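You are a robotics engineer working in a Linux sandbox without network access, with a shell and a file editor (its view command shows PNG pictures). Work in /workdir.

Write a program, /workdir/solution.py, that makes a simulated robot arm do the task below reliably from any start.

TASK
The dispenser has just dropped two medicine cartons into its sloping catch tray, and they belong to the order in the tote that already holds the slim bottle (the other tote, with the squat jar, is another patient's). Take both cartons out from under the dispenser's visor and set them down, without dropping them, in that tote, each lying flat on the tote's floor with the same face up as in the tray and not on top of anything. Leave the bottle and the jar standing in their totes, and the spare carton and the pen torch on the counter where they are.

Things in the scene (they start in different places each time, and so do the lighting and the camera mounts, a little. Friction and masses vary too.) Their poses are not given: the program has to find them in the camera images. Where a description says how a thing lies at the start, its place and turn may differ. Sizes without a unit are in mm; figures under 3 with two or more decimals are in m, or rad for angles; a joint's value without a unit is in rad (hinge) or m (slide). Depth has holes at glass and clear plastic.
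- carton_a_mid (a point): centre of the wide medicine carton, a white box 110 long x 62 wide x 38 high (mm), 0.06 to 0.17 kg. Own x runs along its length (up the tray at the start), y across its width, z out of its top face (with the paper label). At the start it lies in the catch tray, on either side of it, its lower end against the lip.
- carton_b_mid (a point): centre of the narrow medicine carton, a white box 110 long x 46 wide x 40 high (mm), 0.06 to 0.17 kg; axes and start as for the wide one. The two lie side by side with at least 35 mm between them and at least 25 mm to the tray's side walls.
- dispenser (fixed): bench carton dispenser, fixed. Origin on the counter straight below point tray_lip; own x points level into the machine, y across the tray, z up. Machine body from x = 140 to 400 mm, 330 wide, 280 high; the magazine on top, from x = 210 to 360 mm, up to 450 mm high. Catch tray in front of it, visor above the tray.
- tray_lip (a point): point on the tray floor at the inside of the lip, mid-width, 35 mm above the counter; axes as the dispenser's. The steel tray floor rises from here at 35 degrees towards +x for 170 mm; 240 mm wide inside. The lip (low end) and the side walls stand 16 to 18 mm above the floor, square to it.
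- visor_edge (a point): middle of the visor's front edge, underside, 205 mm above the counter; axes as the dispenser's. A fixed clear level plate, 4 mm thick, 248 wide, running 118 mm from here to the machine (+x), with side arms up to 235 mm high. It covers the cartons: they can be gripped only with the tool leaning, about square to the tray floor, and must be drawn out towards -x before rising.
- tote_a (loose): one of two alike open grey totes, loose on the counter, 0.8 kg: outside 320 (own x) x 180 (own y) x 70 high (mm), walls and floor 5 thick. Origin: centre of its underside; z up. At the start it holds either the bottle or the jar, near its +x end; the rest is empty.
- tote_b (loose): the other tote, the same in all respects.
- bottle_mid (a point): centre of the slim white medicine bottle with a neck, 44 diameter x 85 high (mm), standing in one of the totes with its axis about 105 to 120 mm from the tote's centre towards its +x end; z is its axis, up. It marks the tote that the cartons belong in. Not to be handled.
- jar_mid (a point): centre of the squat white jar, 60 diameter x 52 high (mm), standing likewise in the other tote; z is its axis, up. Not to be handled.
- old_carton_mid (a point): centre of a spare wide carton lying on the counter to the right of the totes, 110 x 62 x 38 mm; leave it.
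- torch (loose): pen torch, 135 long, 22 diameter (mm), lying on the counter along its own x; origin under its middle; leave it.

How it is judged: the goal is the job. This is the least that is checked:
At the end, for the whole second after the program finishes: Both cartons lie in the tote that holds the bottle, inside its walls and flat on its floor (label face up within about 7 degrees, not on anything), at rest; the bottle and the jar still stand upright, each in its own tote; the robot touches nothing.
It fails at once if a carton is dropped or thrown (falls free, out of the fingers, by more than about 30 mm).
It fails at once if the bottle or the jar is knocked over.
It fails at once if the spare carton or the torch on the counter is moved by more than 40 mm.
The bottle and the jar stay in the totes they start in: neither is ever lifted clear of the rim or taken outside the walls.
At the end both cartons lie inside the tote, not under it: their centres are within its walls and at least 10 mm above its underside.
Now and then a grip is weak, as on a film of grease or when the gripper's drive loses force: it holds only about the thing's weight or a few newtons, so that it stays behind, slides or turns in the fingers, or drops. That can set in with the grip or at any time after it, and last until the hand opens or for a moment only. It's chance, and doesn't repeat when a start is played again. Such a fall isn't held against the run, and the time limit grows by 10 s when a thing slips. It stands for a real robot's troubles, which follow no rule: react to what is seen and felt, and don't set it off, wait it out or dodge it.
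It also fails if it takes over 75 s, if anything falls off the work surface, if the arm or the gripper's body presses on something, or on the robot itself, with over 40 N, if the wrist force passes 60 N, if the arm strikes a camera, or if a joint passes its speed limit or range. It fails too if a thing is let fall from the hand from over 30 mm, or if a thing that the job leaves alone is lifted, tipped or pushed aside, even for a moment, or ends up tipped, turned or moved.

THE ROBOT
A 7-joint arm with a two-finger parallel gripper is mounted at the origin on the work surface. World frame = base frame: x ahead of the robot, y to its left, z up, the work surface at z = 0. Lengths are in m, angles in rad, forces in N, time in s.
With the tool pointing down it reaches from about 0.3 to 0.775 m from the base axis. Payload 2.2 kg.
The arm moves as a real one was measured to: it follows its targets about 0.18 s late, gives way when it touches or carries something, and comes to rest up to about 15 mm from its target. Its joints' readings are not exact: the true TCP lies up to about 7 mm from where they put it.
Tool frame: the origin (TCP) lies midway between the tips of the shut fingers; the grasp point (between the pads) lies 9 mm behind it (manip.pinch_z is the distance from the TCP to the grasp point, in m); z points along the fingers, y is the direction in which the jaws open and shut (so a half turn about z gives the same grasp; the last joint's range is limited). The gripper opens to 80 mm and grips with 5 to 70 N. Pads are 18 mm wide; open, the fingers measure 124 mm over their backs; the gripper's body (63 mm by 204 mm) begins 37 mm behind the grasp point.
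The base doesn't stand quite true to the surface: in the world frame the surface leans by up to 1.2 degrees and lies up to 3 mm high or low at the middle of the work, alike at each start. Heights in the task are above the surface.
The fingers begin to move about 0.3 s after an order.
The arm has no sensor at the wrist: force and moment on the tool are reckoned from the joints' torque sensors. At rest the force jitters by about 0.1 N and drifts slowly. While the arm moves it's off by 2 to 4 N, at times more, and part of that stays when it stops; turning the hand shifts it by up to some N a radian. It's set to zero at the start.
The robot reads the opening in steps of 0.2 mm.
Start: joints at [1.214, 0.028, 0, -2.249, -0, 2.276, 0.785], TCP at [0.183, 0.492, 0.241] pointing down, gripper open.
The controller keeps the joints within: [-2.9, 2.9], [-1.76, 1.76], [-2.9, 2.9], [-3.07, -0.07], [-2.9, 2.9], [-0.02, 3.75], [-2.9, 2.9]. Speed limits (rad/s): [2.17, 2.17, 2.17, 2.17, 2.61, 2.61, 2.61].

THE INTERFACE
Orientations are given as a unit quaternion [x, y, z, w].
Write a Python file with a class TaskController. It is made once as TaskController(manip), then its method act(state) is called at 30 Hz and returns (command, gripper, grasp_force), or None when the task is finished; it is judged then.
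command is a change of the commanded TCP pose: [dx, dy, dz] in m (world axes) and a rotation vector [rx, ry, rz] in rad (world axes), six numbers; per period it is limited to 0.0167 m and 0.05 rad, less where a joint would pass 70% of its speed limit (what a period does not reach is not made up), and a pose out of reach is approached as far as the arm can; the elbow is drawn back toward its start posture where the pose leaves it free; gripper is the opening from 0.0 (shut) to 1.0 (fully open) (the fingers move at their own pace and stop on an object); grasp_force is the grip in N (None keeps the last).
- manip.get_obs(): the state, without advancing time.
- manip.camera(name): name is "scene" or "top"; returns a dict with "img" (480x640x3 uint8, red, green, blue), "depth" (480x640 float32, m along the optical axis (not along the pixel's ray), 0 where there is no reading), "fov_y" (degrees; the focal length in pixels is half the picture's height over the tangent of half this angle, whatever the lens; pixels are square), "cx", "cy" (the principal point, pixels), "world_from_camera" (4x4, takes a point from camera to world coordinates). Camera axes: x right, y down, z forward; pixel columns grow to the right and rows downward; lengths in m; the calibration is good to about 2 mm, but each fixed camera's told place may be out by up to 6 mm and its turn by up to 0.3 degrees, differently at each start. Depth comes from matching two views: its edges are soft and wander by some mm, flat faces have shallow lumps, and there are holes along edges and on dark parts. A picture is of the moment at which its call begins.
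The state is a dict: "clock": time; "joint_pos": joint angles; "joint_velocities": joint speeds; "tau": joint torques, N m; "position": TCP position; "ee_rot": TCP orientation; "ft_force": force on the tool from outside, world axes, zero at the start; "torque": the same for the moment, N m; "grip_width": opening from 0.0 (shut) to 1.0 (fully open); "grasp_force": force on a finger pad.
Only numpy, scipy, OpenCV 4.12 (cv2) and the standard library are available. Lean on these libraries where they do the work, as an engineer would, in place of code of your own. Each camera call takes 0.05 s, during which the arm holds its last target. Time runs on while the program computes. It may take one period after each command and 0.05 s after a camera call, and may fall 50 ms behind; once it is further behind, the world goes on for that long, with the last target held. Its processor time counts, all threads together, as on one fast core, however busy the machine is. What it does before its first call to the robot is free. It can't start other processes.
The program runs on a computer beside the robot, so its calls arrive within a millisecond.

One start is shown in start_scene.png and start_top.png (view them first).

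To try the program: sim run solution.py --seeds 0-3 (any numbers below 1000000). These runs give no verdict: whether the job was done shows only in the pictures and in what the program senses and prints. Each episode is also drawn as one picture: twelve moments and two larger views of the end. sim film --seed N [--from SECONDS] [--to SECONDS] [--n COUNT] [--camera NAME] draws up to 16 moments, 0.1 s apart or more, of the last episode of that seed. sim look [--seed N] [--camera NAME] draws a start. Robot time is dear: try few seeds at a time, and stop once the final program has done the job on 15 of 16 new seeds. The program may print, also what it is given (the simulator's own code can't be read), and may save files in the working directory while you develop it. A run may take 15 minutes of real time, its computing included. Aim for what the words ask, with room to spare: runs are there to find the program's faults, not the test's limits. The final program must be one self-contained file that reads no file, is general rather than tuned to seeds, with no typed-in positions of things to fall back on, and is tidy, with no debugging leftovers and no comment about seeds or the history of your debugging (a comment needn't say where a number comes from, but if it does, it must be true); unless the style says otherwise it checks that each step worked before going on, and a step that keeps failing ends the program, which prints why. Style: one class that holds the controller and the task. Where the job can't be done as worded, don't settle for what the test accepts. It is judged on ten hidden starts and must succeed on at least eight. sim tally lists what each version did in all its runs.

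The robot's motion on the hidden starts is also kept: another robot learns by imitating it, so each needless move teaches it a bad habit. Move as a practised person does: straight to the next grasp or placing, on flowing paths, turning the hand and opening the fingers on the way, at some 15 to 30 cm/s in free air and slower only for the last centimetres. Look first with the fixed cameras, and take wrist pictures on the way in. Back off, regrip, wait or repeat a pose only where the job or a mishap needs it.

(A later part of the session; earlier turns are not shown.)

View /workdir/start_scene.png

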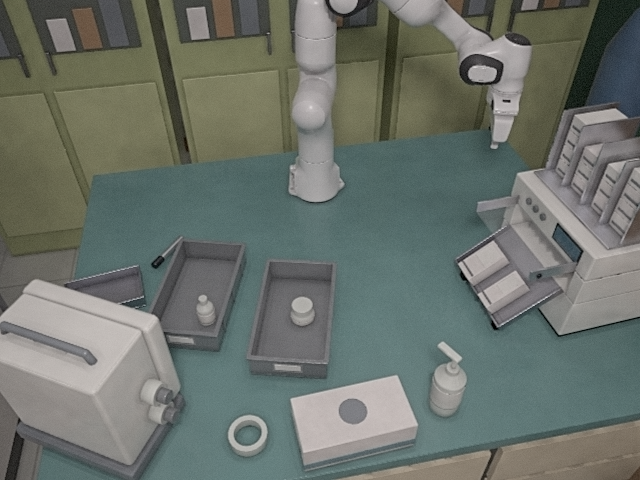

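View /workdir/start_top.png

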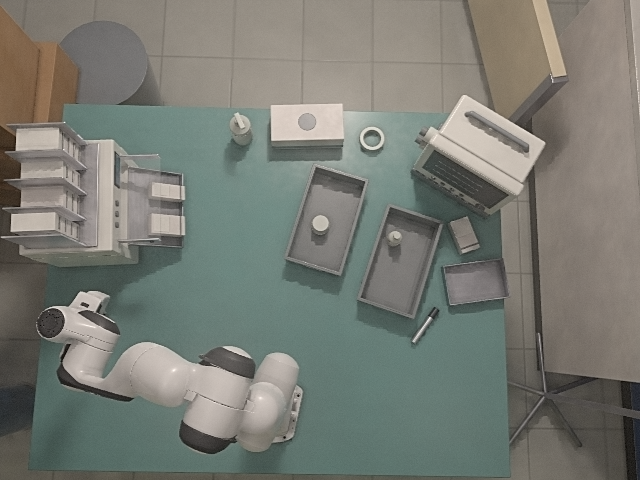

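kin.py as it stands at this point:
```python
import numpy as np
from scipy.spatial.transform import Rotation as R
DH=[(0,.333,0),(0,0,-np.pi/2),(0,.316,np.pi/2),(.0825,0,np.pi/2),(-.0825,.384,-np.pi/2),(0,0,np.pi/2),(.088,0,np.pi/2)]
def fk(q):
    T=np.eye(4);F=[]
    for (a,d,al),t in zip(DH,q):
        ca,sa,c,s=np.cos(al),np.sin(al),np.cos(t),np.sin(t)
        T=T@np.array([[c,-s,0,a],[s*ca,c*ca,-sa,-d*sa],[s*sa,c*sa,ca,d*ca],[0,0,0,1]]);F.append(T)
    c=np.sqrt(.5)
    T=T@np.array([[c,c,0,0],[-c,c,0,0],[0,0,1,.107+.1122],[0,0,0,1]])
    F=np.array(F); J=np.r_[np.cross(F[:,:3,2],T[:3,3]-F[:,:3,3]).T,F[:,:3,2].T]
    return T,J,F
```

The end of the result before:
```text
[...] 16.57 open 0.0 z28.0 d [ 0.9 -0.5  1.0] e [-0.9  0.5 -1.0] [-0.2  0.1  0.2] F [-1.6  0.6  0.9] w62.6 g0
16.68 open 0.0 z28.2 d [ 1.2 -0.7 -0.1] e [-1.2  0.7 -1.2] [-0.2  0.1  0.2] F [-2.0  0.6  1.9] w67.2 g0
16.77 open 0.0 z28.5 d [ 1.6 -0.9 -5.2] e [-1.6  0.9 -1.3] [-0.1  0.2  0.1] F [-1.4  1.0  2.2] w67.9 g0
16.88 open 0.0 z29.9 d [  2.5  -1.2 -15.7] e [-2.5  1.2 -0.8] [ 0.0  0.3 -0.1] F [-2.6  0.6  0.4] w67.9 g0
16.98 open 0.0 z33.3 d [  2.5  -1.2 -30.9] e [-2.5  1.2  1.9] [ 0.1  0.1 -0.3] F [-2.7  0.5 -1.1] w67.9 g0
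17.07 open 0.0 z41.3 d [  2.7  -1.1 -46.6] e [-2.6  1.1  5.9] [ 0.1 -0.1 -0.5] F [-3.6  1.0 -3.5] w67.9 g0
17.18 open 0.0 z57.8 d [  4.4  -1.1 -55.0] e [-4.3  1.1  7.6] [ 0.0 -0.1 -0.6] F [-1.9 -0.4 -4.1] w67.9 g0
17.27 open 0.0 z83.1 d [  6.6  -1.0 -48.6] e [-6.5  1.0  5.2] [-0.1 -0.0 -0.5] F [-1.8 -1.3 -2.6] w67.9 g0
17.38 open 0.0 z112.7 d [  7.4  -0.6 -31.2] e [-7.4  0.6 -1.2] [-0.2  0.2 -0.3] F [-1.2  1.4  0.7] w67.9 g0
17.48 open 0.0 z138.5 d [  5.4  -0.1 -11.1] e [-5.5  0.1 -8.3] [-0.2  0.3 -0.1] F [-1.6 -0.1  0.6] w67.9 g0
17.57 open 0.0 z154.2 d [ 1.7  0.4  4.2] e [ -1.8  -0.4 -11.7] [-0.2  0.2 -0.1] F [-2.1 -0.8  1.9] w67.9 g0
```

```bash
cd /workdir; cat > a6.py <<'E'
from kin import *
import pickle,sys
from scipy.optimize import least_squares
np.set_printoptions(precision=4,suppress=True,linewidth=160)
def load(n):
    log=pickle.load(open(f'data/run{n}.pkl','rb'))['log'][:-1]
    t=np.array([l['st']['clock'] for l in log]); q=np.array([l['st']['joint_pos'] for l in log]); qc=[];Js=[]
    t[0]=t[1]-1/30
    p=log[0]['st']['position'].copy(); r=R.from_quat(log[0]['st']['ee_rot'])
    for i,l in enumerate(log):
        p=p+l['cmd'][0][:3]; r=R.from_rotvec(l['cmd'][0][3:])*r
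        x=np.array([np.interp(t[i]+.2,t,q[:,j]) for j in range(7)])
        for k in range(3):
            T,J,_=fk(x); x=x+np.linalg.pinv(J)@np.r_[p-T[:3,3],(r*R.from_matrix(T[:3,:3]).inv()).as_rotvec()]
        qc.append(x);Js.append(fk(q[i])[1])
    ts=np.r_[t[1:],t[-1]+1/30]-1/30
    return t,q,np.array(qc),np.array(Js),ts
def act(S,X):
    t,q,qc,J,ts=S; dt=1/120; tt=np.arange(t[0],t[-1]+.02,dt)
    d,T,M,b=X[:,:7],X[:,7:14],X[:,14:21],X[:,21:28]
    k=np.arange(len(ts)); U=np.array([[np.interp(tt-x[28],ts,qc[:,j]) for j in range(7)] for x in X]).transpose(2,0,1)
    y=np.tile(q[0],(len(X),1));v=0*y;u=y.copy();o=[];a=1-np.exp(-dt/X[:,29:30])
    for i in range(len(tt)):
        o.append(y); u=u+(U[i]-u)*a; f=u+b-y+M*v/dt; v=np.sign(f)*np.maximum(abs(f)-d,0)/(M/dt+T+dt); y=y+v*dt
    o=np.array(o); i=(t-t[0])/dt;i0=i.astype(int);w=(i-i0)[:,None,None]; o=o[i0]*(1-w)+o[i0+1]*w
    return (np.einsum('nij,nkj->kni',J,o-q[:,None])*[1,1,1,.2,.2,.2]).reshape(len(X),-1)
if __name__=='__main__':
 for n in sys.argv[1:]:
  S=load(n); sc=np.r_[[.01]*7,[.1]*7,[.005]*7,[.005]*7,.1,.1]
  def jac(x):
    r=act(S,np.r_[[x],x+np.diag(sc*.01)]); return ((r[1:]-r[0])/(sc[:,None]*.01)).T
  s=least_squares(lambda x:act(S,x[None])[0],np.r_[[.01]*7,[.08]*7,[.002]*7,[0]*7,.05,.05],jac,bounds=(np.r_[[1e-5]*21,[-.02]*7,0,.001],1),loss='soft_l1',f_scale=.001,x_scale=sc,max_nfev=30)
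  print(s.x[:28].reshape(4,7),s.x[28:],s.fun.reshape(-1,6).std(0))
E
python3 a6.py 7 12
```

```text
[[ 0.0028  0.0277  0.003   0.0254  0.0154  0.004   0.0232]
 [ 0.1447  0.1631  0.1368  0.1671  0.1374  0.2001  0.1504]
 [ 0.0111  0.0131  0.0119  0.0105  0.0061  0.0132  0.0067]
 [ 0.009   0.0057 -0.0066  0.0006 -0.02    0.0026  0.0237]] [0.055  0.0028] [0.0026 0.0018 0.0037 0.0014 0.0017 0.0008]
[[ 0.0041  0.023   0.003   0.0265  0.0119  0.0042  0.0199]
 [ 0.1147  0.156   0.1258  0.1487  0.1436  0.1962  0.1548]
 [ 0.0101  0.0109  0.0074  0.0084  0.0042  0.0114  0.0057]
 [-0.0001  0.0053  0.0009  0.0036 -0.0111  0.0038  0.0121]] [0.0582 0.0118] [0.0027 0.0018 0.0037 0.0016 0.0018 0.0009]
```

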